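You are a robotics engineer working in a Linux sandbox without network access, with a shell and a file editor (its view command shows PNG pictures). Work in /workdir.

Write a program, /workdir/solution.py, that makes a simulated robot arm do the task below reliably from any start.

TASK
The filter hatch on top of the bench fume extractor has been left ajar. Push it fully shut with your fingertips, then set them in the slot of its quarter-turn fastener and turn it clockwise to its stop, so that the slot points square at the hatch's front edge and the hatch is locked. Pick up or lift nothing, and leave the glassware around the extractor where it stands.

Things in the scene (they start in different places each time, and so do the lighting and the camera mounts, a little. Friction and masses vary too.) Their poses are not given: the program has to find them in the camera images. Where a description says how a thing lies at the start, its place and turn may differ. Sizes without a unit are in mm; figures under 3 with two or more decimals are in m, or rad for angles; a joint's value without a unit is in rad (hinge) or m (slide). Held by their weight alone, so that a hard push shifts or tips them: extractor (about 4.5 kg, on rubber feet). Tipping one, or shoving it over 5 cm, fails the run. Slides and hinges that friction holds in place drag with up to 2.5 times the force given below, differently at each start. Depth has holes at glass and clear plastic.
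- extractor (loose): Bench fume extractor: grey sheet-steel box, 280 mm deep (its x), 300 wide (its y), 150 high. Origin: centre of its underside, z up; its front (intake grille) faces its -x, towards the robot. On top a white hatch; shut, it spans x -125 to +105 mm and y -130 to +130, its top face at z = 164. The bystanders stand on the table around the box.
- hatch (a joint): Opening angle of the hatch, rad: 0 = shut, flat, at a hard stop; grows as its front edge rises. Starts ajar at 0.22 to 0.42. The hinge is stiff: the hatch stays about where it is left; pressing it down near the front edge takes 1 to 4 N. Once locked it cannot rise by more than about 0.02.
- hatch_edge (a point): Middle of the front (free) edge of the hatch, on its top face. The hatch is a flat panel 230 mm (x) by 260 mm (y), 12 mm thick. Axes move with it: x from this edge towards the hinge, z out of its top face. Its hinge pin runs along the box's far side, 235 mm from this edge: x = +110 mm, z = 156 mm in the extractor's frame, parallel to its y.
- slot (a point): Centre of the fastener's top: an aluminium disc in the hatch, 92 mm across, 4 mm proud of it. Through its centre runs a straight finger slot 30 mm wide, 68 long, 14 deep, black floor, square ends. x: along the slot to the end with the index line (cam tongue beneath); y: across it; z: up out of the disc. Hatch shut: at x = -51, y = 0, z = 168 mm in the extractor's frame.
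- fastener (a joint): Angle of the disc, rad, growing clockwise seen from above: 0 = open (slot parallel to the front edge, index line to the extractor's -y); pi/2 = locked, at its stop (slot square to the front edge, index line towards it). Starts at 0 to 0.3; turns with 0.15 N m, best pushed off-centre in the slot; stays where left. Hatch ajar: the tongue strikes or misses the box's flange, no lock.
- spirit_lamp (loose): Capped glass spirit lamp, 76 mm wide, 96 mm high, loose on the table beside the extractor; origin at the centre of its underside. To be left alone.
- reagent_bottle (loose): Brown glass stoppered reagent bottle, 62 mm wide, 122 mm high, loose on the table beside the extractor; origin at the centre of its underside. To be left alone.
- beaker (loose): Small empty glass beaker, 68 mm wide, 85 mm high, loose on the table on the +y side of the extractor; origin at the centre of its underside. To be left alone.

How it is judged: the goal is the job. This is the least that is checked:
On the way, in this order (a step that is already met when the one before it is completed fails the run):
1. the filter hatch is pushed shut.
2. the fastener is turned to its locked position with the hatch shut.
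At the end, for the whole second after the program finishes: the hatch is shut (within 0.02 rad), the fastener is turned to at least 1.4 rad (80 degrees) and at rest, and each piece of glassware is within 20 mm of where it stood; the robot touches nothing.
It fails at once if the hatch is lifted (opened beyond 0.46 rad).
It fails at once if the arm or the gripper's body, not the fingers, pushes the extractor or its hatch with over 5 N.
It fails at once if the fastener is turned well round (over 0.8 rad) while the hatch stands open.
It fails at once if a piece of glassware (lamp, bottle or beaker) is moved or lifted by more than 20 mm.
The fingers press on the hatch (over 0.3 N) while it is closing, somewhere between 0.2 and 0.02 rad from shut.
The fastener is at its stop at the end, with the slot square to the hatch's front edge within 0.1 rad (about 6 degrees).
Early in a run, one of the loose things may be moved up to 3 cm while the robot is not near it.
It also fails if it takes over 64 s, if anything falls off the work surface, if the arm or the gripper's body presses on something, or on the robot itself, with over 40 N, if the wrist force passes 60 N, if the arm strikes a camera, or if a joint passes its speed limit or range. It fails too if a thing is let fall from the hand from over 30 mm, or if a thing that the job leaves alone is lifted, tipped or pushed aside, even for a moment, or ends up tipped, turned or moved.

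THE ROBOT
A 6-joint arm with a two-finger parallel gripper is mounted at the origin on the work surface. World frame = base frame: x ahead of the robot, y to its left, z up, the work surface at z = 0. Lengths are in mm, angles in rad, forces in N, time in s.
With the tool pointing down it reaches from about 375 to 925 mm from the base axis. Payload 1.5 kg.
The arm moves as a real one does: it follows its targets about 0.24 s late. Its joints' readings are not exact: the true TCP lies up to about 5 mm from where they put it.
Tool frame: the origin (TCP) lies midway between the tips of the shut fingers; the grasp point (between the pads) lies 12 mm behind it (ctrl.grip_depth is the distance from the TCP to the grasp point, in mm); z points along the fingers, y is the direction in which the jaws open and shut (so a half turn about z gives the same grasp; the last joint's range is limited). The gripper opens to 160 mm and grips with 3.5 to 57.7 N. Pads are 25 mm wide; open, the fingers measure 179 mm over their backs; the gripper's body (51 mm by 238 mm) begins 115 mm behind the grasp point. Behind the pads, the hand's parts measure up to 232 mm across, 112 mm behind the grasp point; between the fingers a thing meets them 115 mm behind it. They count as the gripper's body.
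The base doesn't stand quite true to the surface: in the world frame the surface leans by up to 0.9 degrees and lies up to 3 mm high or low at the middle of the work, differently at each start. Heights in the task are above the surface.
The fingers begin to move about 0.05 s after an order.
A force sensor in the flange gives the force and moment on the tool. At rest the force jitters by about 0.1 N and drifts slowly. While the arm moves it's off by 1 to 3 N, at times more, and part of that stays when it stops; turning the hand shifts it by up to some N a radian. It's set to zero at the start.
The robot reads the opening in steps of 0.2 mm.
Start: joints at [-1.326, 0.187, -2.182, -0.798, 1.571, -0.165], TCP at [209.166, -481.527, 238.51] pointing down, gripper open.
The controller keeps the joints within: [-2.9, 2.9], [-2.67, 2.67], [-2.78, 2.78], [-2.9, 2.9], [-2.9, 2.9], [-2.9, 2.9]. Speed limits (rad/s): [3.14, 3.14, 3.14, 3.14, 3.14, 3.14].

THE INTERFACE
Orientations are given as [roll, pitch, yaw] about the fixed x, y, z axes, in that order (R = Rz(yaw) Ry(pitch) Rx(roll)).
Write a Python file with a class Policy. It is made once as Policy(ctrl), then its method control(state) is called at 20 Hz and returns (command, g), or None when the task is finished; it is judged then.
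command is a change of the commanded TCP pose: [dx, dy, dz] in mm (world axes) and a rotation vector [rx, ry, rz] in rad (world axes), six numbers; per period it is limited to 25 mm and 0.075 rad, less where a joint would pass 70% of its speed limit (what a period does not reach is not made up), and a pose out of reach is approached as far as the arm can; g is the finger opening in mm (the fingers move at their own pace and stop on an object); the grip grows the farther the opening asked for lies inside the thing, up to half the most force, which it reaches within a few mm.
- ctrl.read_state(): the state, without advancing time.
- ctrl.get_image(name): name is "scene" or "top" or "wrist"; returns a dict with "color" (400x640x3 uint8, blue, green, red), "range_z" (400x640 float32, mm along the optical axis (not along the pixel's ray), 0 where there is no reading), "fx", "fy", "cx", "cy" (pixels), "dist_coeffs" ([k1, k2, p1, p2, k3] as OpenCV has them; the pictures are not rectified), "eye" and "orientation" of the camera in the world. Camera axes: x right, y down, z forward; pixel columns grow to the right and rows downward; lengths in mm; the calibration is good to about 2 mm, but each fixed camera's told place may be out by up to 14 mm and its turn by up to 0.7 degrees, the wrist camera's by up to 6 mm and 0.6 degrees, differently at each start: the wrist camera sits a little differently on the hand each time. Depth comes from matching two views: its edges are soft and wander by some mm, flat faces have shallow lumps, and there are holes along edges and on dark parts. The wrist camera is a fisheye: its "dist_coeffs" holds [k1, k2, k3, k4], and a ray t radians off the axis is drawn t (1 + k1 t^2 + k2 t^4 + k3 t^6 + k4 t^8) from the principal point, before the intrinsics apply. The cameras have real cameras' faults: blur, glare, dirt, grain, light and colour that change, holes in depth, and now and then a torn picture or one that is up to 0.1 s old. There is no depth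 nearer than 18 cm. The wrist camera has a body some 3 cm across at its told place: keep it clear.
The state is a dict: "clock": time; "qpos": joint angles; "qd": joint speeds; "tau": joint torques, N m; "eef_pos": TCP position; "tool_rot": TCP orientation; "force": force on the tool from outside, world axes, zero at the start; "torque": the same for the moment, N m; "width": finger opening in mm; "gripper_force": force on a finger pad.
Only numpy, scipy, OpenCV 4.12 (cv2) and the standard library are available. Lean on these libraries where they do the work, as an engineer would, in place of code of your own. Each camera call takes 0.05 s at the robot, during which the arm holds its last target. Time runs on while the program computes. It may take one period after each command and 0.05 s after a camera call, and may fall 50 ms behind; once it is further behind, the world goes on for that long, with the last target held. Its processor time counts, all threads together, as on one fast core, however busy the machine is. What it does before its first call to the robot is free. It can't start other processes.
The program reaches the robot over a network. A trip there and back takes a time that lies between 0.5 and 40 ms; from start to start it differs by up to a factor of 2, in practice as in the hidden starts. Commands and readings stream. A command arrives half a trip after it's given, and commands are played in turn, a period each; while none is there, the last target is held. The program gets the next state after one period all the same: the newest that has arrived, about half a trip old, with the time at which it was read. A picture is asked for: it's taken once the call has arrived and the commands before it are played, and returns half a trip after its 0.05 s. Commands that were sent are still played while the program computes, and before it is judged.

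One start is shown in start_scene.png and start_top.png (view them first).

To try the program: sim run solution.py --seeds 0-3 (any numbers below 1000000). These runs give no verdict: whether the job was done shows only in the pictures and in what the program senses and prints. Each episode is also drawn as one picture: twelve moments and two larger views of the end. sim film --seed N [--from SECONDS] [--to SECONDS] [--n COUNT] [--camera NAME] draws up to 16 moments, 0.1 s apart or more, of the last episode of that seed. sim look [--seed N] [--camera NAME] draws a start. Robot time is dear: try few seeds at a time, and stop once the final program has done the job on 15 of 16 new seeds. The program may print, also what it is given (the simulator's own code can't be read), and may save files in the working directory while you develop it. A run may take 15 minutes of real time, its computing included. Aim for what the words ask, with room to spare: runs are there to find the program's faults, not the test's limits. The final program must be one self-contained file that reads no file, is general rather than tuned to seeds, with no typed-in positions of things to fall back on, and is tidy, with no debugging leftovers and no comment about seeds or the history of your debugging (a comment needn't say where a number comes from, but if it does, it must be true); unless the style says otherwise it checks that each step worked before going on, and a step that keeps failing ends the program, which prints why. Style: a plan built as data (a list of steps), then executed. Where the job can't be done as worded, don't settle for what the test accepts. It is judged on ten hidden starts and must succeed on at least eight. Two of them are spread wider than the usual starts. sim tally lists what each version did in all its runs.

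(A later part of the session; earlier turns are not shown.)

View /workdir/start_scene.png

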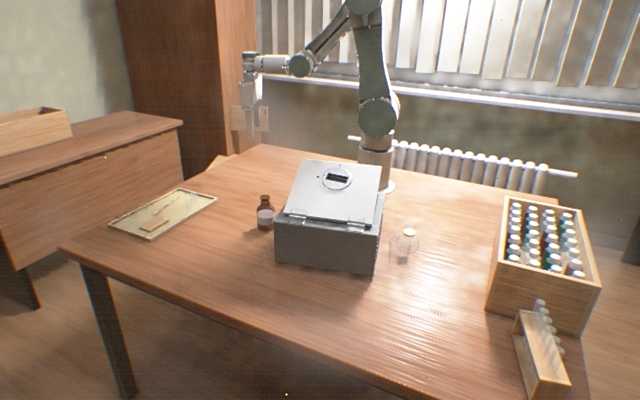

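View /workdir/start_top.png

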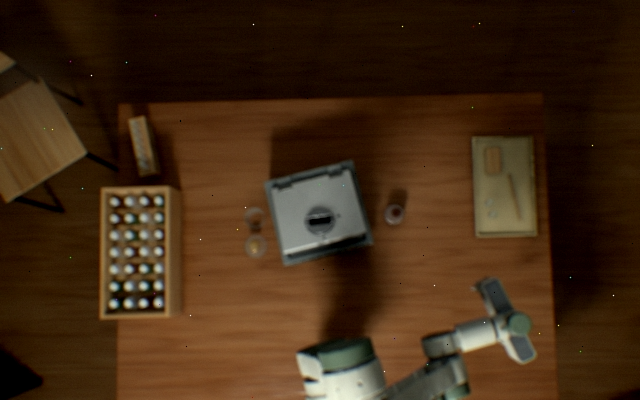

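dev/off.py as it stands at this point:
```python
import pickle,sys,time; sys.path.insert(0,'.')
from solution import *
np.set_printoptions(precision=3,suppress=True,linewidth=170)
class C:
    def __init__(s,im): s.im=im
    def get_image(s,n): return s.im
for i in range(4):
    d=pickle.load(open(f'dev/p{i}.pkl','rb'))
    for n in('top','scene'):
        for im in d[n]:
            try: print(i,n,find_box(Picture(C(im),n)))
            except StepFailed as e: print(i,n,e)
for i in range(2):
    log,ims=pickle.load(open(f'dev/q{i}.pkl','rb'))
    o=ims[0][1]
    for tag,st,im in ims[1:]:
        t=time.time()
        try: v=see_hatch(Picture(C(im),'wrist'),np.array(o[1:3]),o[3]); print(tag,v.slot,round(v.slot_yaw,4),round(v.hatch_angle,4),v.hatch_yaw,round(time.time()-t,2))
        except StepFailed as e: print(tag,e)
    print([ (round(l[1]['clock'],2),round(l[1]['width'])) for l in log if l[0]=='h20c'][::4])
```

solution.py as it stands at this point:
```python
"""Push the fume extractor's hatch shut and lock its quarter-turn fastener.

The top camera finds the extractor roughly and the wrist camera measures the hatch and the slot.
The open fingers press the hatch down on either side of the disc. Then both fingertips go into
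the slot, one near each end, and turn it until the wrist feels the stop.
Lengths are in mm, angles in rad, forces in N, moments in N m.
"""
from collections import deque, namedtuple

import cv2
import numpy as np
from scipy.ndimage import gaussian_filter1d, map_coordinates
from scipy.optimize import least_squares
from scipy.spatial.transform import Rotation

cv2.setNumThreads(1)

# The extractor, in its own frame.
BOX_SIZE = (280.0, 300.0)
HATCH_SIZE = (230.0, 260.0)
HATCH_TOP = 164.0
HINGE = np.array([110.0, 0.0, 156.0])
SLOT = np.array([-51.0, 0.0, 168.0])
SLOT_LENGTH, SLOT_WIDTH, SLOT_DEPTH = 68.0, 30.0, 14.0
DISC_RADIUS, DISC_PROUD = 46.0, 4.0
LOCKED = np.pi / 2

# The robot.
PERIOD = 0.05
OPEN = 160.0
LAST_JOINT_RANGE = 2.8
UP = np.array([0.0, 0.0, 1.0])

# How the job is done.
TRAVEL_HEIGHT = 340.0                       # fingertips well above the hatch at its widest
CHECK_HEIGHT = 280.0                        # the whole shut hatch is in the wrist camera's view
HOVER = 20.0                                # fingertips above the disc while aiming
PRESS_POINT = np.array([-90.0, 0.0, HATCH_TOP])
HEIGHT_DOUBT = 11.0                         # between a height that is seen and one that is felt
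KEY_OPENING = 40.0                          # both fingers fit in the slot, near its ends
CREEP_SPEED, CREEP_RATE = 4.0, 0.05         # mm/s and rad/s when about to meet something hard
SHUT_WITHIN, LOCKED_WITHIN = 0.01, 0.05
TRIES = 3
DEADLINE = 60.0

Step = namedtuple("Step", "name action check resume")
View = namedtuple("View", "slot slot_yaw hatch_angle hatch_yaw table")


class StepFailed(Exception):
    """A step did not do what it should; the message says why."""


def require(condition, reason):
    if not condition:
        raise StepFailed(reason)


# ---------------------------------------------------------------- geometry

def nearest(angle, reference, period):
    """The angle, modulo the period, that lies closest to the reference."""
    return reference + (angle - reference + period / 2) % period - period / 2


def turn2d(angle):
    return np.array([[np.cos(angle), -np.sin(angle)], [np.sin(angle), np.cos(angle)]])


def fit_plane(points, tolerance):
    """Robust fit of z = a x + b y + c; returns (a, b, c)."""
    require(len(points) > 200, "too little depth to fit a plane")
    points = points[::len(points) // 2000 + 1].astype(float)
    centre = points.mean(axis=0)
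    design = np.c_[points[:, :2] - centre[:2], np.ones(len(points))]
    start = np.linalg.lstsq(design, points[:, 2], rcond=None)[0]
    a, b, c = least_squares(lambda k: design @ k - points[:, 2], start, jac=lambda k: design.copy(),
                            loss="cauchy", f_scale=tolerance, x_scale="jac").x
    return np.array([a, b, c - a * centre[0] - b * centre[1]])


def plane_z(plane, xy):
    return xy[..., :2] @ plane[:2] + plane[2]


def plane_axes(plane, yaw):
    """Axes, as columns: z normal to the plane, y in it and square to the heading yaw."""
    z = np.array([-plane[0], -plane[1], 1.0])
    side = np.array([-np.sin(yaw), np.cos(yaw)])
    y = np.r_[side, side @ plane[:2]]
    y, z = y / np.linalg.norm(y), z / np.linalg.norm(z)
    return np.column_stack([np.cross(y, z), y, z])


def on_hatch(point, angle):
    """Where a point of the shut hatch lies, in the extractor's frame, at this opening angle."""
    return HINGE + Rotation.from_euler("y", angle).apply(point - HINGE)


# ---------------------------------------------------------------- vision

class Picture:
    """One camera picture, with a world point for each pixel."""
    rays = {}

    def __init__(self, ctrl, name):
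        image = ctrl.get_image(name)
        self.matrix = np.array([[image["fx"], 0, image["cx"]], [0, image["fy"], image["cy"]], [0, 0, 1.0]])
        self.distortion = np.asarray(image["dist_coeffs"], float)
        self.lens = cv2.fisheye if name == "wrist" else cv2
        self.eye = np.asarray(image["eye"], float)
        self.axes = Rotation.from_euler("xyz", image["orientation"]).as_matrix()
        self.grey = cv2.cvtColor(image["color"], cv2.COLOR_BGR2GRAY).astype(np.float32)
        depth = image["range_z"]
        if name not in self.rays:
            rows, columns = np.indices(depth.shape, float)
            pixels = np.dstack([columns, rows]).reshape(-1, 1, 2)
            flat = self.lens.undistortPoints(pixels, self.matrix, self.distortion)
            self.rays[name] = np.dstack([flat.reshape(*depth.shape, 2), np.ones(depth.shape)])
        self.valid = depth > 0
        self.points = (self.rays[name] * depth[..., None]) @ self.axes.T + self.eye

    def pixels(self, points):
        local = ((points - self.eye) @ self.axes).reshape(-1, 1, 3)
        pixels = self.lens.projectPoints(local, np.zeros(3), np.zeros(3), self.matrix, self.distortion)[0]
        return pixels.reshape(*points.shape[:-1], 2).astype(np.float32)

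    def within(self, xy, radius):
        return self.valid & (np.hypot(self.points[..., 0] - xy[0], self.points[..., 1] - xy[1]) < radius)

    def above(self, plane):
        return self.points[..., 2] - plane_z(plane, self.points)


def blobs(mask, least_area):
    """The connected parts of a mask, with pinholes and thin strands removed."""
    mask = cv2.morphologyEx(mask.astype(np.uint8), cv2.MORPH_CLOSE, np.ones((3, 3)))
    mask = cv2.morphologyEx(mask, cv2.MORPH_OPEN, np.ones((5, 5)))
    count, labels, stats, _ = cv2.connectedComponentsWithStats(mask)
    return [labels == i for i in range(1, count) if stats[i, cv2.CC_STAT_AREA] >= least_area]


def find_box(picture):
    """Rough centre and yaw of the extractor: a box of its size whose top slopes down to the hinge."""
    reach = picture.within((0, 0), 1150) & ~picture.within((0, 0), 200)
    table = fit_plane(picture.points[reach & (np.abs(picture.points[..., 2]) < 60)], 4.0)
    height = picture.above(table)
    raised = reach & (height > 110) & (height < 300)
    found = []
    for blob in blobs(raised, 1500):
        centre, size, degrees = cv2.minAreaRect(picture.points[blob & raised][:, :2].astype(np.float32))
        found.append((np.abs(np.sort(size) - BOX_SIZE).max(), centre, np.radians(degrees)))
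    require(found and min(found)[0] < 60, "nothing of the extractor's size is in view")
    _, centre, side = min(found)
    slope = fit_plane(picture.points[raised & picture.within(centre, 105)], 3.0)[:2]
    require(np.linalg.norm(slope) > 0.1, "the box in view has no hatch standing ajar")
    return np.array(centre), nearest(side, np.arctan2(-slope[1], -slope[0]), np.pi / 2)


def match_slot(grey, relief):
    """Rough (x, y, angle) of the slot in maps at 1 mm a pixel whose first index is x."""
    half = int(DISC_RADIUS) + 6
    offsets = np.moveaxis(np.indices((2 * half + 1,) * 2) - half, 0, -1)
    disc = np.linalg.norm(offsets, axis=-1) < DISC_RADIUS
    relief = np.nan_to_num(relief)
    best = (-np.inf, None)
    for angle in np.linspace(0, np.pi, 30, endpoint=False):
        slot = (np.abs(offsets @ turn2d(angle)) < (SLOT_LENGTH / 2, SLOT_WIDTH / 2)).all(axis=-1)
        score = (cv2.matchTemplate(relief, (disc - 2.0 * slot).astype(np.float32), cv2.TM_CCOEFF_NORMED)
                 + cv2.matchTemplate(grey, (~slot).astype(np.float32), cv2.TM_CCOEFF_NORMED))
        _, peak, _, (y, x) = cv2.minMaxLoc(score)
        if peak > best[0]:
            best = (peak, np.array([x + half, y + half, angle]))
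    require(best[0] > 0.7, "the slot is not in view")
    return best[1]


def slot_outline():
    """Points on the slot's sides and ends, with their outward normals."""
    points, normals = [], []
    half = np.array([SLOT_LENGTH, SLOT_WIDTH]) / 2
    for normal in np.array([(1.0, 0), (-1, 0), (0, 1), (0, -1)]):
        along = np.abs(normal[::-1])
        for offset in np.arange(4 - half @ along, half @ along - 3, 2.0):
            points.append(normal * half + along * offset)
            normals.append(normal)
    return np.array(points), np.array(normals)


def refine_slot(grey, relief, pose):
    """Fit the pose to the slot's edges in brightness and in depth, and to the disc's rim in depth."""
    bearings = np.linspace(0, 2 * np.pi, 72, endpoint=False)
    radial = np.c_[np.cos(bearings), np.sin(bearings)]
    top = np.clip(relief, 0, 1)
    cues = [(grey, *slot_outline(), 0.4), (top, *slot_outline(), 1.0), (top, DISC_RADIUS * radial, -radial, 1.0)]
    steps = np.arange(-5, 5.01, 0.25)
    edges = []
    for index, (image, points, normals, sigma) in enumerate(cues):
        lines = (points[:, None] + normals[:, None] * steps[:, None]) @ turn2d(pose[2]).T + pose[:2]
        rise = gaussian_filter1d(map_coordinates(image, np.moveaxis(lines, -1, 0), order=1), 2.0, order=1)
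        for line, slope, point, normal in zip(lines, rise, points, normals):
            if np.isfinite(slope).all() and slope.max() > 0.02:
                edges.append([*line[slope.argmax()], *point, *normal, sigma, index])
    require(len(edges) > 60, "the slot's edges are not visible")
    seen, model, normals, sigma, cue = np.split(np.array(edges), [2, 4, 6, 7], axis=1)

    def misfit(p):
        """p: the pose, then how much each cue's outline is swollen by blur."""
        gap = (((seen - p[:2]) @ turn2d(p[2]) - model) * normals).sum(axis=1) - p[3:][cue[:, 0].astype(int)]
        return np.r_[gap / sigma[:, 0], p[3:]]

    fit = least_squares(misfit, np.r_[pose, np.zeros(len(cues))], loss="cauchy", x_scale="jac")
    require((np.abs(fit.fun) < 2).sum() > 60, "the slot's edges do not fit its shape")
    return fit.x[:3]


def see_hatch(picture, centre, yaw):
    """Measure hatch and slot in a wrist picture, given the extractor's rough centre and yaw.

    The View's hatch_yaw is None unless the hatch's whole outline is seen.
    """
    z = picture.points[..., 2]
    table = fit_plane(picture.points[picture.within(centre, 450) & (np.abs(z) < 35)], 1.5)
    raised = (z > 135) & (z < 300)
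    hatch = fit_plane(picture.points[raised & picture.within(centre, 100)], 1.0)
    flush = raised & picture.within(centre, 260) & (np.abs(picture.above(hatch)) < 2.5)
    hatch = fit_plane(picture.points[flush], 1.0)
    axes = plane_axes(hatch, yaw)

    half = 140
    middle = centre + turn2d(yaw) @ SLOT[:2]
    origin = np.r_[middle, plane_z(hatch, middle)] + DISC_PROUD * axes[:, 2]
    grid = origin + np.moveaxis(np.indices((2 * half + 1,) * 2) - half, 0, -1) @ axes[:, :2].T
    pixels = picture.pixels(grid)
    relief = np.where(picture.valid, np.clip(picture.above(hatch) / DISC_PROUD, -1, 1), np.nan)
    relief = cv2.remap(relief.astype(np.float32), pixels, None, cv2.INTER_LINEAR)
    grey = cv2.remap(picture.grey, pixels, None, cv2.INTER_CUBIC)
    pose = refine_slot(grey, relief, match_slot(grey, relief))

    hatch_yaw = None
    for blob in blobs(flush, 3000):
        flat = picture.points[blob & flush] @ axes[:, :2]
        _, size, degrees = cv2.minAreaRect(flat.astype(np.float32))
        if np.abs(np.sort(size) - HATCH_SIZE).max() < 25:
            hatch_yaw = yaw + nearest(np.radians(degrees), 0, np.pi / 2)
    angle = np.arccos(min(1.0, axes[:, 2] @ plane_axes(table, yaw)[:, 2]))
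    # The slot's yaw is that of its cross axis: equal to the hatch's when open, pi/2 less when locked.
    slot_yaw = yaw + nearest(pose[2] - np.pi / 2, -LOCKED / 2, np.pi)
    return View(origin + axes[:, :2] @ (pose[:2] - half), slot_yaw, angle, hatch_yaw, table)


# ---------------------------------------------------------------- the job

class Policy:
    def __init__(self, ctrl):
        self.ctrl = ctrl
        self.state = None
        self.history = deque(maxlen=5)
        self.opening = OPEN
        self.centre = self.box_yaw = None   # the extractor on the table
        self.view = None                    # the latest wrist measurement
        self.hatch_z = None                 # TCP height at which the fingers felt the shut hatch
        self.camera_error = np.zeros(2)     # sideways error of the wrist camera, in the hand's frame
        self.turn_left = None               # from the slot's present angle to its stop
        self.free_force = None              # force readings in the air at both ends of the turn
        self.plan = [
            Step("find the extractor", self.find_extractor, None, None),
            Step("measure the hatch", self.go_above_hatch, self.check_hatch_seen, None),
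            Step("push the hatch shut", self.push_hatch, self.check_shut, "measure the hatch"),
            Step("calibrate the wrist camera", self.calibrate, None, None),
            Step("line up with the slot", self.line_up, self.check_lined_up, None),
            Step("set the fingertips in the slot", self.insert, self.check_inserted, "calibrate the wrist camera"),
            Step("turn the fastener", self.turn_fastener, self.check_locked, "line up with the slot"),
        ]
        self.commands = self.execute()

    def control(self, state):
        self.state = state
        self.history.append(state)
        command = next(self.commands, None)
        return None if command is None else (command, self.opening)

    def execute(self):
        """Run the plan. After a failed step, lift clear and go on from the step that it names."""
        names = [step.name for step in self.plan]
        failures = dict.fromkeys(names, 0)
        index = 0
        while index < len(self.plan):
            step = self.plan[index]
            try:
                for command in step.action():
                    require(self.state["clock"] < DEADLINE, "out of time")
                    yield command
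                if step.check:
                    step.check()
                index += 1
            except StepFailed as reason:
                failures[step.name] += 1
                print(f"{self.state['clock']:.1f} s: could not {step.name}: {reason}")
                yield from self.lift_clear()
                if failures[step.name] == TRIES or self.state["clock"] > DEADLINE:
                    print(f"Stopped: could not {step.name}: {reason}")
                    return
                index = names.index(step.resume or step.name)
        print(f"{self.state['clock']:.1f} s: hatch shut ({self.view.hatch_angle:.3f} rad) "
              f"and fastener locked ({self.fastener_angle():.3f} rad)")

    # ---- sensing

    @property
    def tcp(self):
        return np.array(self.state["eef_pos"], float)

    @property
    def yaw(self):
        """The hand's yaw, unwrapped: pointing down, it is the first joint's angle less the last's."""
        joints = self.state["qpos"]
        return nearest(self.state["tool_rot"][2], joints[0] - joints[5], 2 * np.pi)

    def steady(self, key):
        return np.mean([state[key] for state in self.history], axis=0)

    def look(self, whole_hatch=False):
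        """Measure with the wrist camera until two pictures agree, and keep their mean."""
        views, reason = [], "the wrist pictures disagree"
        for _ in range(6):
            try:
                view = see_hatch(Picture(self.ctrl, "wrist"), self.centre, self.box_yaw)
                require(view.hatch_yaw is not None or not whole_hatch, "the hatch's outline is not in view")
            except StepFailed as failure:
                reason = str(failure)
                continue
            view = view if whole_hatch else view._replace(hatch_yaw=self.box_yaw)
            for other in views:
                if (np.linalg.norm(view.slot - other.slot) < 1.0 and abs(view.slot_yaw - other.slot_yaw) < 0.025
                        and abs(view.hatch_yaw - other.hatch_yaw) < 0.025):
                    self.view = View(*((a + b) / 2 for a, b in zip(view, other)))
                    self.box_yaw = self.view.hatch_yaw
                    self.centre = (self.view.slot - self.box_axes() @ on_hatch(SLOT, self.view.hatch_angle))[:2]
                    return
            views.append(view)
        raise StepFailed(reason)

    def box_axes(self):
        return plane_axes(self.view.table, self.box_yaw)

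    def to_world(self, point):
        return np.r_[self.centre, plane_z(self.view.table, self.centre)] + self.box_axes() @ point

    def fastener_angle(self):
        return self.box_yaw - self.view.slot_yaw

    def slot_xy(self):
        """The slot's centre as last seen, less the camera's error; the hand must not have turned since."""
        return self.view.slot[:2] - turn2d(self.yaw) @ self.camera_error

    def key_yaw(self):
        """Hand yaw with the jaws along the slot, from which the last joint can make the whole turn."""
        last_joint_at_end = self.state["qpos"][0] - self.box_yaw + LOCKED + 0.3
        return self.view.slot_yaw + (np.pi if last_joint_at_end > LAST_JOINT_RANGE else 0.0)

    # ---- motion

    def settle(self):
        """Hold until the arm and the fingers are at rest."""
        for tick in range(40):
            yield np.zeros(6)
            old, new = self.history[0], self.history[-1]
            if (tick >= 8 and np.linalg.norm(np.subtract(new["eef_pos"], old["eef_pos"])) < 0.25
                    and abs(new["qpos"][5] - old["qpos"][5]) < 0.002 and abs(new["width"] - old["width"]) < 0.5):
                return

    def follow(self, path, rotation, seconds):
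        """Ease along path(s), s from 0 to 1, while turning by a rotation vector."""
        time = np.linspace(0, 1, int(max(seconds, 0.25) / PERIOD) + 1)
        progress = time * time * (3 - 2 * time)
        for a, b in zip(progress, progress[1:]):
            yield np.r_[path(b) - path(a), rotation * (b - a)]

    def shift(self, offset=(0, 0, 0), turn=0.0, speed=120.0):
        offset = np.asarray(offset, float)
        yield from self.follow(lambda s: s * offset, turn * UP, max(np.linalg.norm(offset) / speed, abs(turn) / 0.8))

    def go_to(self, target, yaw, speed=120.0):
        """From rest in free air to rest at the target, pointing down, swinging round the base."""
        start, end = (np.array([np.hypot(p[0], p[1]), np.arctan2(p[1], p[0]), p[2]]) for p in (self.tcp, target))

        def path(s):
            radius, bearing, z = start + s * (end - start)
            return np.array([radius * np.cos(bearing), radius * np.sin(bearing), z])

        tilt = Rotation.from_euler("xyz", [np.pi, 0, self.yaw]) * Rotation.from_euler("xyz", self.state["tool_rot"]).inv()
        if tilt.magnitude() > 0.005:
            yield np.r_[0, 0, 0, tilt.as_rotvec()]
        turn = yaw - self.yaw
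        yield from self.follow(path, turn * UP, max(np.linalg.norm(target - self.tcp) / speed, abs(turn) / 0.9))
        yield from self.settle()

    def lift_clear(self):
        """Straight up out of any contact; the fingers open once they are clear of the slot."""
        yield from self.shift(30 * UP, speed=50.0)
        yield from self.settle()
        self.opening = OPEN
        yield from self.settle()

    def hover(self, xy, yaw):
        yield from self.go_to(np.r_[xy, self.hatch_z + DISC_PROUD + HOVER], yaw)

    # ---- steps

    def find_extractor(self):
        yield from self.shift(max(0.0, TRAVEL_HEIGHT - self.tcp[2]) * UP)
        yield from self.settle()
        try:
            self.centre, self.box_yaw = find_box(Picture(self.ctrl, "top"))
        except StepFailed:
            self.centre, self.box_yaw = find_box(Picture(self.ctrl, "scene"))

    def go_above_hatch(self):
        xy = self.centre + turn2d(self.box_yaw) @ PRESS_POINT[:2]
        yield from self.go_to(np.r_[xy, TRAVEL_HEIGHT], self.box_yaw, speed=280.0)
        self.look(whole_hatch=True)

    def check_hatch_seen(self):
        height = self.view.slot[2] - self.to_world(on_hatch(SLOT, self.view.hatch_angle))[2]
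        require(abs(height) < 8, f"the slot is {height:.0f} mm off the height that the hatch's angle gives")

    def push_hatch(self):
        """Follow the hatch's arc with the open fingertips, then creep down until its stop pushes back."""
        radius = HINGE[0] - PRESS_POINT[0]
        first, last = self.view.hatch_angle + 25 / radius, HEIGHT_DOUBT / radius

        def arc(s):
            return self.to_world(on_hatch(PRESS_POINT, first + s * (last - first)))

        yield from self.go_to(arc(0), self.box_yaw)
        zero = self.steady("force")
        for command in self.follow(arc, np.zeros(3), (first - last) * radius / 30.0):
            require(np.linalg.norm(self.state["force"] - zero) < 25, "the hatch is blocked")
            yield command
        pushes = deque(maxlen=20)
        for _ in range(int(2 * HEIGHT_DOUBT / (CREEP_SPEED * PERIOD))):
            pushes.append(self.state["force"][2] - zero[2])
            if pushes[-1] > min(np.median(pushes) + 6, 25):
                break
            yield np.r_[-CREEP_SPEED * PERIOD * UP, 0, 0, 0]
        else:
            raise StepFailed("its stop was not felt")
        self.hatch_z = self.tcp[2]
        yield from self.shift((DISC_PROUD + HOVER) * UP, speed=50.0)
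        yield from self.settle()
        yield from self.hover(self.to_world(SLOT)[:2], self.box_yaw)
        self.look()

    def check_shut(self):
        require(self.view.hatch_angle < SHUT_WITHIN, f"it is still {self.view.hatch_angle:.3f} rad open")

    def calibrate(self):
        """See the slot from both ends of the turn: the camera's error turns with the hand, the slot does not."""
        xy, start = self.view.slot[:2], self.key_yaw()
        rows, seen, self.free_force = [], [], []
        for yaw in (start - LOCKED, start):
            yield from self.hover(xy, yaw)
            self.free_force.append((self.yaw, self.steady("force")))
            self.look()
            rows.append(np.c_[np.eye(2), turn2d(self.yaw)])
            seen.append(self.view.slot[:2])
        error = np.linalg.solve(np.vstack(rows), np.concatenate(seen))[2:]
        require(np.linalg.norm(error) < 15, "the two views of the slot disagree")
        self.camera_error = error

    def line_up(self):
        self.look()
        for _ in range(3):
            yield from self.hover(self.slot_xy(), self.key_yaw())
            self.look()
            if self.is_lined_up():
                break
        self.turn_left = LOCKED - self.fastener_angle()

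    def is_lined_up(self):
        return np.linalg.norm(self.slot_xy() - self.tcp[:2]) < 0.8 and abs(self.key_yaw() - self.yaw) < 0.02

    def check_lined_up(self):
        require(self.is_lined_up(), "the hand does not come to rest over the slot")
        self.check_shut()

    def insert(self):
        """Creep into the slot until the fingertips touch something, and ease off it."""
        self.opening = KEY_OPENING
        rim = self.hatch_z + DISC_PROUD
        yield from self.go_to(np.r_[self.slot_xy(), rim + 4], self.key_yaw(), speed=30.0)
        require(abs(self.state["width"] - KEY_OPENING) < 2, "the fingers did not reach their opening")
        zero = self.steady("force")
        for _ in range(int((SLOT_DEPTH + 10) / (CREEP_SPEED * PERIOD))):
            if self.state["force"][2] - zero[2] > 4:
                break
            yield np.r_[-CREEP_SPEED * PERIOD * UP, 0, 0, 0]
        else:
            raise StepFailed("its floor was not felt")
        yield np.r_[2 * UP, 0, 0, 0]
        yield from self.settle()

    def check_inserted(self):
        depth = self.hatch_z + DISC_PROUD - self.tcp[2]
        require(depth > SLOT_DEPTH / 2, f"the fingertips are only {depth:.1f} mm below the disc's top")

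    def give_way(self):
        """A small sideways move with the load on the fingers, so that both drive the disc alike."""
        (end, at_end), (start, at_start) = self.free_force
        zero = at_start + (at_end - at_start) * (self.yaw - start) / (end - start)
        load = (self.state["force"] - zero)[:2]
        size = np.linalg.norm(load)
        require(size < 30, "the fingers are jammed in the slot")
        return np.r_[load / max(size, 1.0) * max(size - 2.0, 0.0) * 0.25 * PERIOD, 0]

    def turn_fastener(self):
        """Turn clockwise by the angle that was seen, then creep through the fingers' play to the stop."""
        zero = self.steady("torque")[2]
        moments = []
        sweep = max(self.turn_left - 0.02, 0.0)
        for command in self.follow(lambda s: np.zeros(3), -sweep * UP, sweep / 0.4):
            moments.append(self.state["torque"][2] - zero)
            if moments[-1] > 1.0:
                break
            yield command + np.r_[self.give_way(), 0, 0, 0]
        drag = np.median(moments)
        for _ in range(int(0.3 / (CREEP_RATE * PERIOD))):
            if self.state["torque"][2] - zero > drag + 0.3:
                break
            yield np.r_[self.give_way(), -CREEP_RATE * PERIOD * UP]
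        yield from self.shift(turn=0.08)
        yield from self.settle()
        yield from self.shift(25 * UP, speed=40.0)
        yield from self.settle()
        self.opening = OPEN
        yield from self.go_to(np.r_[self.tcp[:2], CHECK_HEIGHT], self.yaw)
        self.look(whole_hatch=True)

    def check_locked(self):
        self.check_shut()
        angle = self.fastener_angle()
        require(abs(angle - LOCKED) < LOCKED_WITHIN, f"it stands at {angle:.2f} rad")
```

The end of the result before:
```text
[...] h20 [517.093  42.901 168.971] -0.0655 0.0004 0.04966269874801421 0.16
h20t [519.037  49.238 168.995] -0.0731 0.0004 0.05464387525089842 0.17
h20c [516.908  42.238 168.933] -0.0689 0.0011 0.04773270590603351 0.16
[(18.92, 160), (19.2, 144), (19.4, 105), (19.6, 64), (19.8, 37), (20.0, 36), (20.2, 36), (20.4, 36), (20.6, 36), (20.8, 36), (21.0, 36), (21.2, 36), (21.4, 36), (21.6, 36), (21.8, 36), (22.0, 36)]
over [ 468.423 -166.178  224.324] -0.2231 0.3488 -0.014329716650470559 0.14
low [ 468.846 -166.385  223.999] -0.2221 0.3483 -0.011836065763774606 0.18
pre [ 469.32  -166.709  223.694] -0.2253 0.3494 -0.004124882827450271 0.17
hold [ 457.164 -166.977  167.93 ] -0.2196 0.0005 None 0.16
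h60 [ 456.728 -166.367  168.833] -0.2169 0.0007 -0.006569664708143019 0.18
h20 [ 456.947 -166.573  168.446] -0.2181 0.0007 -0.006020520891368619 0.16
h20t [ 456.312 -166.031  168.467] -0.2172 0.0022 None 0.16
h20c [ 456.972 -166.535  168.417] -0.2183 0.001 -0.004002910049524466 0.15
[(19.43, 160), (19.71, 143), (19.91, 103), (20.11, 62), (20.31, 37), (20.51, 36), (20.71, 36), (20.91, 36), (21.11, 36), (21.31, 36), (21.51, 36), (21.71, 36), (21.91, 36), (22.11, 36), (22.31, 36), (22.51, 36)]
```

```bash
cd /workdir; python - <<'E'
s=open('solution.py').read()
old=s[s.index("    found = []\n    for blob in blobs(raised, 1500)"):s.index("    require(found and min")]
new='''    cell = 10.0
    bins = np.arange(-1150, 1151, cell)
    footprint = np.histogram2d(*picture.points[raised][:, :2].T, bins=(bins, bins))[0] > 1
    found = []
    for blob in blobs(footprint, 400):
        cells = bins[np.argwhere(blob)] + cell / 2
        centre, size, degrees = cv2.minAreaRect(cells.astype(np.float32))
        found.append((np.abs(np.sort(size) - BOX_SIZE).max(), centre, np.radians(degrees)))
'''
open('solution.py','w').write(s.replace(old,new))
E
python dev/off.py | head -24
cat > dev/tail.py <<'E'

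import pickle, os, time as _t
_P=Policy
class Policy(_P):
    def __init__(s,c):
        s.log=[]; s.ims=[]; s.tag=''
        class W:
            def get_image(_,n):
                im=c.get_image(n); s.ims.append((s.tag,n,s.state,im,s.centre,s.box_yaw)); return im
        super().__init__(W())
        def wrap(st):
            def a():
                s.tag=st.name; yield from st.action()
                print(f"  [{s.state['clock']:.1f}] {st.name}: tcp {s.tcp.round(1)} q6 {s.state['qpos'][5]:.2f}", end=' ')
                n=st.name
                if n.startswith('find'): print(s.centre.round(0),round(s.box_yaw,3))
                elif n.startswith('meas'): print(s.centre.round(0),round(s.box_yaw,3),'hatch',round(s.view.hatch_angle,3),'fast',round(s.fastener_angle(),3))
                elif n.startswith('push'): print(s.centre.round(1),'felt',round(s.hatch_z,1),'seen',round(s.view.slot[2]-4,1),'hatch',round(s.view.hatch_angle,4))
                elif n.startswith('cal'): print(s.camera_error.round(2))
                elif n.startswith('line'): print(s.centre.round(1),(s.slot_xy()-s.tcp[:2]).round(2),'left',round(s.turn_left,3))
                elif n.startswith('set'): print('depth',round(s.hatch_z+4-s.tcp[2],1))
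                else: print(s.centre.round(1),round(s.box_yaw,3))
            return st._replace(action=a)
        s.plan=[wrap(p) for p in s.plan]
    def control(s,st):
        r=super().control(st); s.log.append((s.tag,st,r))
        if r is None:
            n=f'/workdir/dev/r_{s.centre[0]:.0f}_{s.centre[1]:.0f}.pkl' if s.centre is not None else '/workdir/dev/r_none.pkl'
            pickle.dump((s.log,s.ims),open(n,'wb')); print('  ',n)
        return r
E
cat solution.py dev/tail.py > dev/trace.py; sim run dev/trace.py --seeds 0-1
```

```text
0 top (array([586.97 ,  55.599]), np.float64(0.04995839701398619))
0 top (array([590.,  50.]), np.float64(2.220446049250313e-16))
0 top (array([586.782,  56.146]), np.float64(0.05258306294274617))
0 scene (array([570.,  70.]), np.float64(3.3306690738754696e-16))
0 scene (array([575.,  65.]), np.float64(0.0))
0 scene (array([570.,  70.]), np.float64(0.0))
1 top (array([ 505., -175.]), np.float64(0.0))
1 top (array([ 505., -175.]), np.float64(-3.3306690738754696e-16))
1 top (array([ 500., -175.]), np.float64(0.0))
1 scene (array([ 525., -155.]), np.float64(0.0))
1 scene (array([ 520., -155.]), np.float64(1.1102230246251565e-16))
1 scene (array([ 510., -160.]), np.float64(-1.1102230246251565e-16))
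2 top (array([506.477, 133.743]), np.float64(0.7551043731026605))
2 top (array([507.5, 137.5]), np.float64(0.7853981633974483))
2 top (array([507.5, 137.5]), np.float64(0.7853981633974483))
2 scene (array([517.5,  97.5]), np.float64(0.7853981633974483))
2 scene (array([531.878, 100.691]), np.float64(0.7328151129382698))
2 scene (array([522.904, 108.411]), np.float64(0.7483780937164748))
3 top (array([611.868,  50.678]), np.float64(0.1297025280881785))
3 top (array([608.231,  49.154]), np.float64(0.1243550004878402))
3 top (array([609.462,  49.308]), np.float64(0.1243550004878402))
3 scene (array([614.692,  52.462]), np.float64(0.1243550004878402))
3 scene (array([610.,  60.]), np.float64(-1.1102230246251565e-16))
3 scene (array([609.18 ,  54.016]), np.float64(0.09065988742783071))
seed 0: ran (42.48 s, 1.62 s of it while the program computed)
  peaks (forces smoothed over 0.04 s; joint_speed as a share of its limit): {'wrist_N': 15.2, 'joint_speed': 0.43}
  printed:
      [1.9] find the extractor: tcp [ 209.2 -481.5  347.3] q6 -0.17 [609.  49.] 0.124
      [5.2] measure the hatch: tcp [520.2  38.  340.2] q6 -0.22 [602.  43.] 0.11 hatch 0.327 fast 0.087
      [15.9] push the hatch shut: tcp [551.1  35.3 193.5] q6 -0.20 [603.2  42.4] felt 169.4 seen 170.5 hatch 0.0008
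      [21.5] calibrate the wrist camera: tcp [552.9  34.2 193.3] q6 -0.12 [-3.49 -2.11]
      [23.2] line up with the slot: tcp [555.8  36.7 193.4] q6 -0.11 [603.1  42.7] [0.25 0.13] left 1.479
      [30.2] set the fingertips in the slot: tcp [555.6  36.9 159.5] q6 -0.11 depth 13.9
      [40.8] turn the fastener: tcp [556.1  36.9 280. ] q6 1.42 [606.8  47.4] 0.119
    40.8 s: hatch shut (0.000 rad) and fastener locked (1.582 rad)
       /workdir/dev/r_607_47.pkl
seed 1: ran (42.16 s, 1.72 s of it while the program computed)
  peaks (forces smoothed over 0.04 s; joint_speed as a share of its limit): {'wrist_N': 19.44, 'joint_speed': 0.43}
  printed:
      [1.9] find the extractor: tcp [ 209.1 -481.5  347.3] q6 -0.17 [508. 137.] 0.785
      [5.1] measure the hatch: tcp [443.9  73.7 340.1] q6 -0.81 [514. 105.] 0.74 hatch 0.3 fast 0.06
      [14.9] push the hatch shut: tcp [479.   70.5 191. ] q6 -0.77 [516.  105.3] felt 166.9 seen 165.9 hatch 0.0006
      [20.6] calibrate the wrist camera: tcp [480.9  71.4 190.9] q6 -0.71 [-2.89  3.23]
      [22.2] line up with the slot: tcp [485.   70.7 190.9] q6 -0.71 [516.1 105.6] [0.19 0.17] left 1.509
      [29.4] set the fingertips in the slot: tcp [484.8  70.8 156.4] q6 -0.71 depth 14.5
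      [40.4] turn the fastener: tcp [485.3  70.8 280. ] q6 0.84 [521.5 110.2] 0.743
    40.4 s: hatch shut (0.000 rad) and fastener locked (1.572 rad)
       /workdir/dev/r_522_110.pkl
seed 0 drawn, picture: /workdir/pics/film_8_0.png
seed 1 drawn, picture: /workdir/pics/film_8_1.png
2 run
```

```bash
cd /workdir; cat > dev/pl.py <<'E'
import pickle,sys,numpy as np,cv2
# strip charts without matplotlib
out=[]
for f in sys.argv[1:]:
    log,_=pickle.load(open(f,'rb'))
    t=np.array([l[1]['clock'] for l in log]); G=lambda k:np.array([l[1][k] for l in log])
    F,T,P,Q=G('force'),G('torque'),G('eef_pos'),G('qpos')
    im=np.full((360,1600,3),255,'u1'); X=(t-5)*40
    def ln(y,c): cv2.polylines(im,[np.c_[X,280-y].astype('i4')],False,c,1,cv2.LINE_AA)
    for v in range(-5,30,5): ln(t*0+v*10,(220,220,220)); cv2.putText(im,str(v),(0,280-v*10),0,.4,0)
    for s in range(5,45,5): cv2.putText(im,str(s),((s-5)*40,355),0,.4,0)
    ln(F[:,0]*10,(0,0,255));ln(F[:,1]*10,(0,160,0));ln(F[:,2]*10,(255,0,0));ln(T[:,2]*200,(0,0,0));ln((P[:,2]-150)*4,(200,0,200));ln(Q[:,5]*100+100,(0,180,220))
    cv2.putText(im,f,(40,15),0,.5,0); out.append(im)
cv2.imwrite('dev/a.png',np.vstack(out))
E
python dev/pl.py dev/r_607_47.pkl dev/r_522_110.pkl
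```

View /workdir/dev/a.png

View /workdir/pics/film_8_1.png

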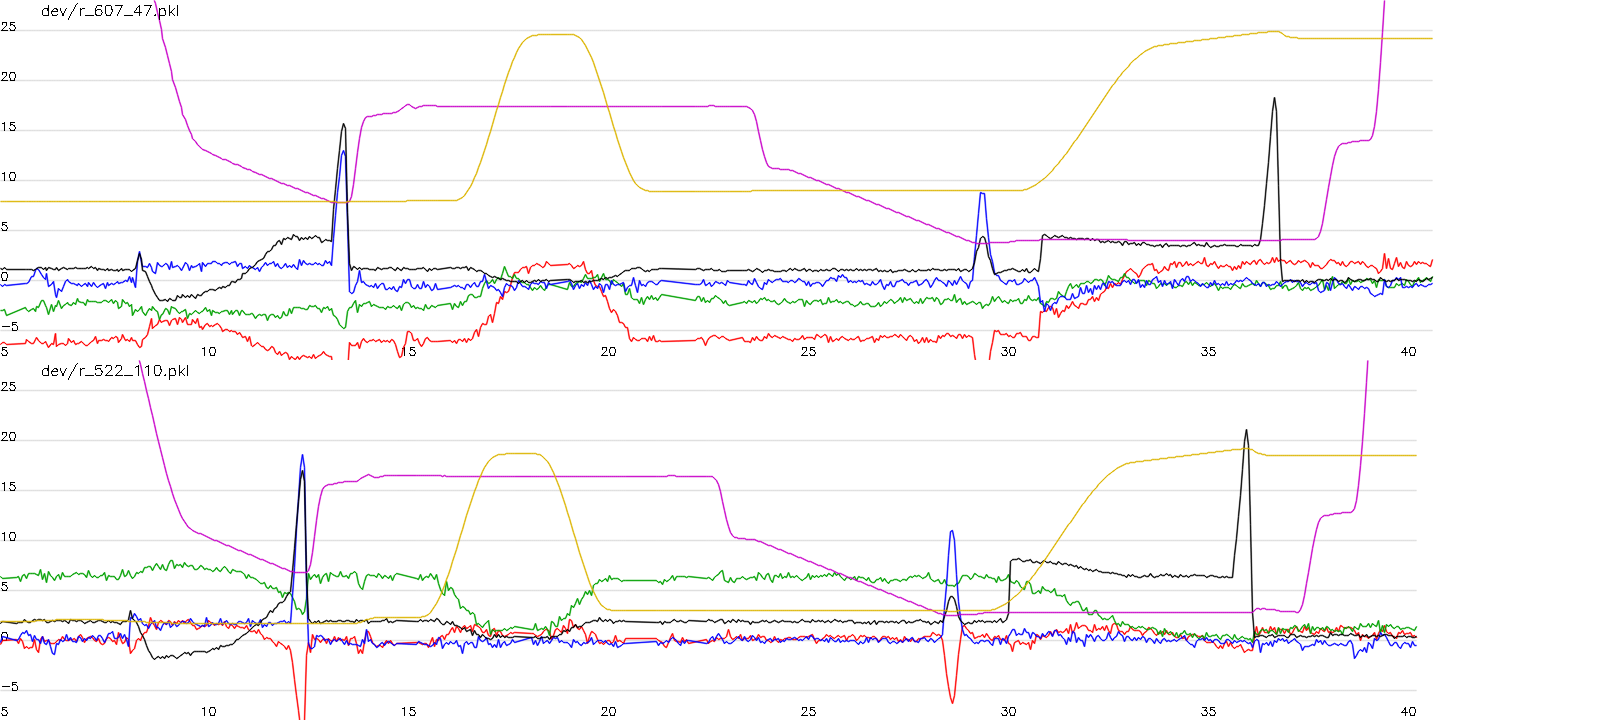

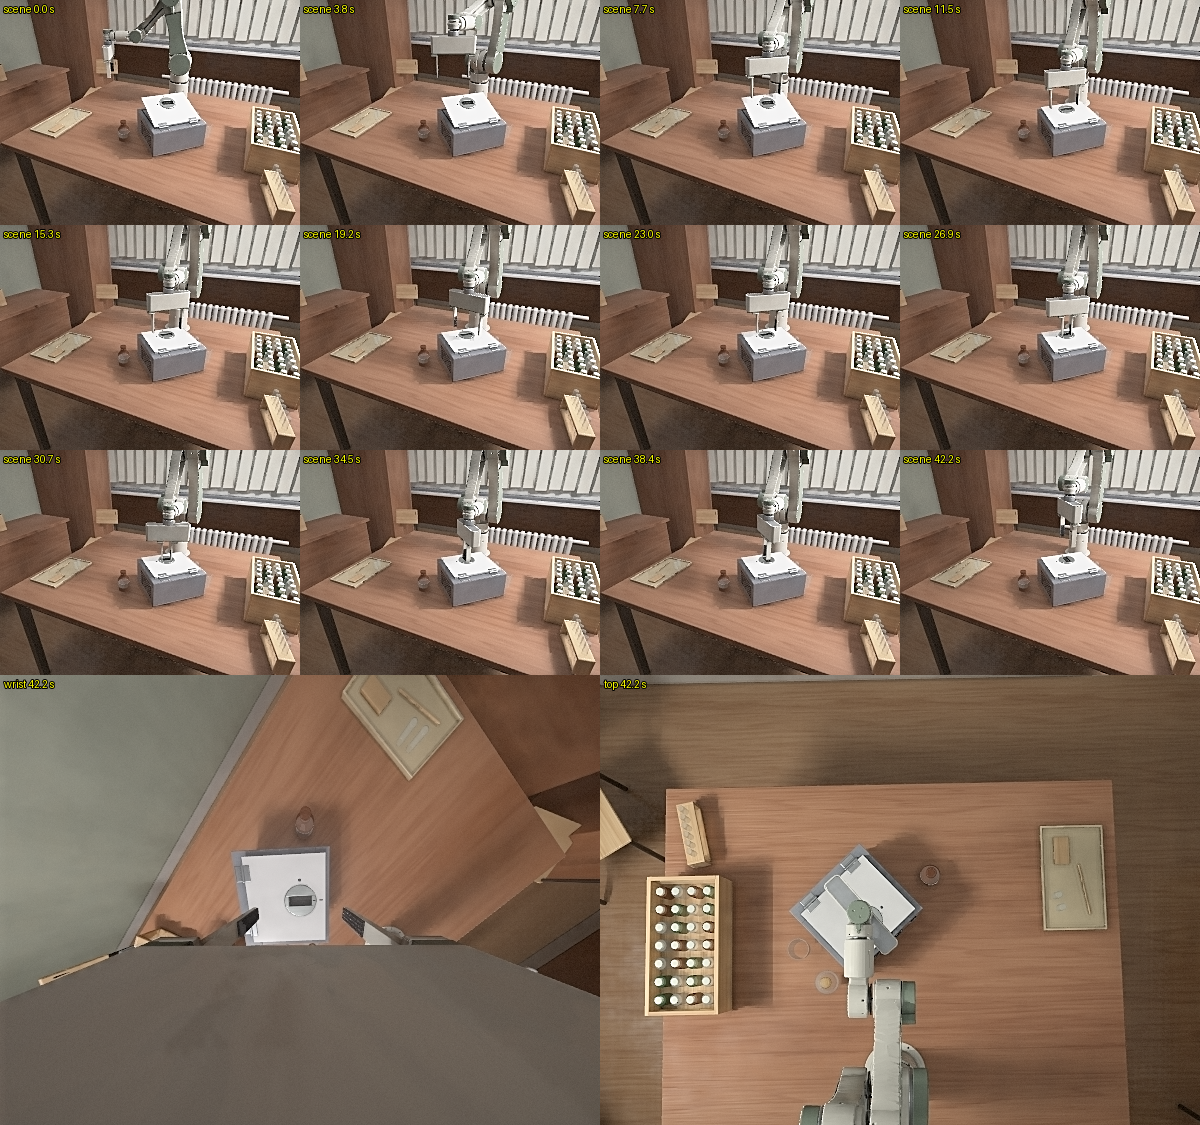

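```bash
cd /workdir; python - <<'E'
s=open('solution.py').read()
def rep(a,b):
    global s
    assert s.count(a)==1,a
    s=s.replace(a,b)
def between(a,b,new):
    global s
    i=s.index(a); j=s.index(b,i) if b else len(s)
    s=s[:i]+new+s[j:]
rep("CHECK_HEIGHT = 280.0                        # the whole shut hatch is in the wrist camera's view\n","")
rep("LAST_JOINT_RANGE = 2.8\n","LAST_JOINT_RANGE = 2.85\n")
rep("SHUT_WITHIN, LOCKED","STOP_MOMENT = 0.65                          # well over the fastener's greatest drag\nSHUT_WITHIN, LOCKED")
rep("DEADLINE = 60.0","DEADLINE = 58.0                             # leaves time to lift clear")
rep('''        self.turn_left = None ''','''        self.half_turn = 0.0                # added to the hand's yaw if the last joint needs the room
        self.stop_felt = False
        self.turn_left = None ''')
between("        self.plan = [","        self.commands",'''        self.plan = [
            Step("find the extractor", self.find_extractor, None, None),
            Step("measure the hatch", self.measure_hatch, self.check_hatch_seen, "find the extractor"),
            Step("push the hatch shut", self.push_hatch, self.check_shut, "measure the hatch"),
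            Step("calibrate the wrist camera", self.calibrate, self.check_calibrated, None),
            Step("line up with the slot", self.line_up, self.check_lined_up, None),
            Step("set the fingertips in the slot", self.insert, self.check_inserted, "calibrate the wrist camera"),
            Step("turn the fastener to its stop", self.turn_fastener, self.check_stop, "line up with the slot"),
            Step("see that the hatch is locked", self.withdraw, self.check_locked, "line up with the slot"),
        ]
'''.replace('self.check_hatch_seen, "find the extractor"','self.check_hatch_seen, None'))
between("    def key_yaw","    # ---- motion",'''    def key_yaw(self):
        """Hand yaw with the jaws along the slot."""
        return self.view.slot_yaw + self.half_turn

''')
between("    def go_above_hatch","    def check_hatch_seen",'''    def measure_hatch(self):
        """Look from above the hatch, moving over once more if it is not where it was expected."""
        for _ in range(2):
            expected = self.centre
            xy = expected + turn2d(self.box_yaw) @ PRESS_POINT[:2]
            yield from self.go_to(np.r_[xy, TRAVEL_HEIGHT], self.box_yaw, speed=280.0)
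            self.look()
            if np.linalg.norm(self.centre - expected) < 25:
                break
        self.look(whole_hatch=True)

''')
between("        xy, start = self.view","            yield from self.hover(xy, yaw)",'''        last_joint_at_stop = self.state["qpos"][0] - self.box_yaw + LOCKED + 0.25
        self.half_turn = np.pi if last_joint_at_stop > LAST_JOINT_RANGE else 0.0
        xy, start = self.view.slot[:2], self.box_yaw + self.half_turn
        rows, seen, self.free_force = [], [], []
        for yaw in (start - LOCKED, start):
''')
between("        error = np.linalg.solve","    def line_up",'''        self.camera_error = np.linalg.solve(np.vstack(rows), np.concatenate(seen))[2:]

    def check_calibrated(self):
        require(np.linalg.norm(self.camera_error) < 15, "the two views of the slot disagree")

''')
between("    def give_way","    def check_locked",'''    def side_load(self):
        """Horizontal force on the fingers, less what the sensor read in the air at this point of the turn."""
        (end, at_end), (start, at_start) = self.free_force
        zero = at_start + (at_end - at_start) * (self.yaw - start) / (end - start)
        return (self.state["force"] - zero)[:2]

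    def turn_fastener(self):
        """Turn clockwise by the angle that was seen, then creep through the fingers' play to the stop.

        The hand gives way to a side load, so that both fingers drive the disc and the box is not shoved.
        """
        zero = self.steady("torque")[2]
        sweep = max(self.turn_left, 0.0)
        commands = list(self.follow(lambda s: np.zeros(3), -sweep * UP, sweep / 0.4))
        commands += [np.r_[0, 0, 0, -CREEP_RATE * PERIOD * UP]] * int(0.3 / (CREEP_RATE * PERIOD))
        for command in commands:
            load = self.side_load()
            size = np.linalg.norm(load)
            self.stop_felt = self.state["torque"][2] - zero > STOP_MOMENT
            if self.stop_felt or size > 25:
                break
            give = 0.25 * PERIOD * max(size - 2.0, 0.0) * load / max(size, 1.0)
            yield command + np.r_[give, 0, 0, 0, 0]
        yield from self.shift(turn=0.1)
        yield from self.settle()

    def check_stop(self):
        require(self.stop_felt, "the stop was not felt")

    def withdraw(self):
        yield from self.lift_clear()
        yield from self.go_to(np.r_[self.tcp[:2], TRAVEL_HEIGHT], self.yaw, speed=200.0)
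        self.look(whole_hatch=True)

''')
rep('''        self.opening = OPEN
        yield from self.settle()

    def hover''','''        self.opening = OPEN
        yield from self.settle()

    def hover''')
open('solution.py','w').write(s)
E
cat solution.py dev/tail.py > dev/trace.py; sim run dev/trace.py --seeds 2-7
```

```text
seed 2: ran (42.98 s, 1.54 s of it while the program computed)
  peaks (forces smoothed over 0.04 s; joint_speed as a share of its limit): {'wrist_N': 16.13, 'joint_speed': 0.43}
  printed:
      [1.9] find the extractor: tcp [ 209.2 -481.5  347.3] q6 -0.17 [590.  50.] 0.0
      [5.2] measure the hatch: tcp [500.   49.9 340.1] q6 -0.07 [568.  45.] 0.044 hatch 0.355 fast 0.113
      [15.9] push the hatch shut: tcp [515.8  42.  190.3] q6 -0.13 [568.9  45.6] felt 166.2 seen 164.9 hatch 0.0005
      [21.4] calibrate the wrist camera: tcp [517.3  42.5 190.2] q6 -0.13 [-4.28 -1.94]
      [23.1] line up with the slot: tcp [521.2  44.7 190.2] q6 -0.01 [568.5  46.1] [0.04 0.06] left 1.455
      [29.9] set the fingertips in the slot: tcp [521.2  44.9 156.1] q6 -0.01 depth 14.1
      [37.0] turn the fastener to its stop: tcp [521.1  44.5 157.2] q6 1.47 [568.5  46.1] 0.044
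      [41.3] see that the hatch is locked: tcp [520.6  45.  339.9] q6 1.46 [569.2  52.3] 0.049
    41.3 s: hatch shut (0.000 rad) and fastener locked (1.582 rad)
       /workdir/dev/r_569_52.pkl
seed 3: ran (42.98 s, 1.52 s of it while the program computed)
  peaks (forces smoothed over 0.04 s; joint_speed as a share of its limit): {'wrist_N': 18.8, 'joint_speed': 0.43}
  printed:
      [1.9] find the extractor: tcp [ 209.2 -481.4  344.7] q6 -0.17 [ 505. -175.] -0.0
      [4.3] measure the hatch: tcp [ 415.  -175.2  340.1] q6 -0.59 [ 508. -165.] -0.008 hatch 0.349 fast 0.212
      [16.2] push the hatch shut: tcp [ 455.3 -165.8  185. ] q6 -0.52 [ 509.9 -165.7] felt 160.9 seen 164.3 hatch 0.0007
      [21.6] calibrate the wrist camera: tcp [ 457.  -166.4  184.9] q6 -0.52 [ 0.08 -0.64]
      [23.4] line up with the slot: tcp [ 456.7 -165.7  184.9] q6 -0.31 [ 510.  -165.5] [0.04 0.  ] left 1.364
      [30.1] set the fingertips in the slot: tcp [ 456.4 -165.4  151.9] q6 -0.31 depth 13.0
      [37.0] turn the fastener to its stop: tcp [ 456.5 -166.1  152. ] q6 1.08 [ 510.  -165.5] -0.008
      [41.3] see that the hatch is locked: tcp [ 456.8 -165.7  339.9] q6 1.08 [ 511.1 -165.5] -0.008
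    41.3 s: hatch shut (0.002 rad) and fastener locked (1.573 rad)
       /workdir/dev/r_511_-166.pkl
seed 4: ran (42.53 s, 1.62 s of it while the program computed)
  peaks (forces smoothed over 0.04 s; joint_speed as a share of its limit): {'wrist_N': 14.27, 'joint_speed': 0.43}
  printed:
      [1.9] find the extractor: tcp [ 209.1 -481.5  347.3] q6 -0.17 [616.   6.] -0.359
      [5.2] measure the hatch: tcp [532.   37.9 340.1] q6 0.27 [625.  -3.] -0.345 hatch 0.405 fast 0.054
      [15.2] push the hatch shut: tcp [578.3  14.7 193.4] q6 0.22 [626.1  -3.1] felt 169.2 seen 163.5 hatch 0.0005
      [20.6] calibrate the wrist camera: tcp [579.8  14.3 193.2] q6 0.22 [ 1.02 -0.88]
      [22.2] line up with the slot: tcp [578.8  15.6 193.2] q6 0.28 [625.9  -3.2] [ 0.12 -0.11] left 1.512
      [29.2] set the fingertips in the slot: tcp [579.   15.5 158.7] q6 0.28 depth 14.5
      [36.6] turn the fastener to its stop: tcp [578.9  15.  159.4] q6 1.82 [625.9  -3.2] -0.345
      [40.9] see that the hatch is locked: tcp [578.8  15.7 339.9] q6 1.82 [625.   -3.2] -0.347
    40.9 s: hatch shut (0.001 rad) and fastener locked (1.564 rad)
       /workdir/dev/r_625_-3.pkl
seed 5: ran (42.31 s, 1.56 s of it while the program computed)
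  peaks (forces smoothed over 0.04 s; joint_speed as a share of its limit): {'wrist_N': 14.56, 'joint_speed': 0.43}
  printed:
      [1.9] find the extractor: tcp [ 209.2 -481.4  347.3] q6 -0.17 [553. 164.] -0.322
      [5.5] measure the hatch: tcp [467.6 192.3 340.2] q6 0.54 [557. 156.] -0.374 hatch 0.318 fast 0.194
      [15.4] push the hatch shut: tcp [508.9 172.2 192.6] q6 0.54 [557.7 156. ] felt 168.5 seen 164.8 hatch 0.0003
      [20.8] calibrate the wrist camera: tcp [509.7 173.  192.5] q6 0.54 [ 4.31 -2.31]
      [22.5] line up with the slot: tcp [506.5 176.5 192.4] q6 0.74 [556.7 155.5] [-0.1   0.03] left 1.383
      [29.7] set the fingertips in the slot: tcp [505.9 176.4 158. ] q6 0.74 depth 14.5
      [36.4] turn the fastener to its stop: tcp [506.9 176.1 158.9] q6 2.13 [556.7 155.5] -0.374
      [40.6] see that the hatch is locked: tcp [506.4 176.5 339.9] q6 2.13 [550.3 156.2] -0.365
    40.6 s: hatch shut (0.001 rad) and fastener locked (1.576 rad)
       /workdir/dev/r_550_156.pkl
seed 6: ran (42.9 s, 1.38 s of it while the program computed)
  peaks (forces smoothed over 0.04 s; joint_speed as a share of its limit): {'wrist_N': 18.06, 'joint_speed': 0.43}
  printed:
      [1.9] find the extractor: tcp [ 209.1 -481.5  344.7] q6 -0.17 [606. -92.] -0.234
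      [4.8] measure the hatch: tcp [518.7 -71.2 340.1] q6 -0.07 [604. -86.] -0.245 hatch 0.261 fast 0.258
      [16.4] push the hatch shut: tcp [556.3 -75.  192.5] q6 -0.04 [605.2 -86.8] felt 168.4 seen 172.5 hatch 0.001
      [21.9] calibrate the wrist camera: tcp [557.9 -75.3 192.4] q6 -0.04 [-0.56 -2.61]
      [23.5] line up with the slot: tcp [558.8 -73.  192.4] q6 0.22 [604.8 -86.3] [0.11 0.19] left 1.315
      [30.3] set the fingertips in the slot: tcp [558.8 -72.8 158.2] q6 0.22 depth 14.2
      [37.0] turn the fastener to its stop: tcp [559.5 -72.9 159.3] q6 1.56 [604.8 -86.3] -0.245
      [41.3] see that the hatch is locked: tcp [558.9 -72.9 339.9] q6 1.56 [605.4 -83.8] -0.242
    41.3 s: hatch shut (0.001 rad) and fastener locked (1.570 rad)
       /workdir/dev/r_605_-84.pkl
seed 7: ran (43.94 s, 1.35 s of it while the program computed)
  peaks (forces smoothed over 0.04 s; joint_speed as a share of its limit): {'wrist_N': 16.35, 'joint_speed': 0.43}
  printed:
      [1.9] find the extractor: tcp [ 209.2 -481.5  347.3] q6 -0.17 [507. 121.] -0.494
      [5.4] measure the hatch: tcp [428.2 163.5 340.1] q6 0.67 [503. 122.] -0.514 hatch 0.377 fast 0.187
      [16.2] push the hatch shut: tcp [457.5 145.2 193.7] q6 0.64 [504.3 121.5] felt 169.6 seen 169.6 hatch 0.0004
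      [21.8] calibrate the wrist camera: tcp [459.5 144.5 193.6] q6 0.64 [-0.86  0.42]
      [23.5] line up with the slot: tcp [459.9 143.8 193.7] q6 0.82 [504.6 121.8] [0.14 0.02] left 1.385
      [30.7] set the fingertips in the slot: tcp [459.5 143.8 159.1] q6 0.82 depth 14.5
      [37.9] turn the fastener to its stop: tcp [460.1 144.9 159.8] q6 2.24 [504.6 121.8] -0.514
      [42.2] see that the hatch is locked: tcp [459.9 144.9 339.9] q6 2.24 [506.6 122.6] -0.509
    42.2 s: hatch shut (0.001 rad) and fastener locked (1.574 rad)
       /workdir/dev/r_507_123.pkl
seed 2 drawn, picture: /workdir/pics/film_14_2.png
seed 3 drawn, picture: /workdir/pics/film_14_3.png
seed 4 drawn, picture: /workdir/pics/film_14_4.png
seed 5 drawn, picture: /workdir/pics/film_14_5.png
seed 6 drawn, picture: /workdir/pics/film_14_6.png
seed 7 drawn, picture: /workdir/pics/film_14_7.png
6 run
```

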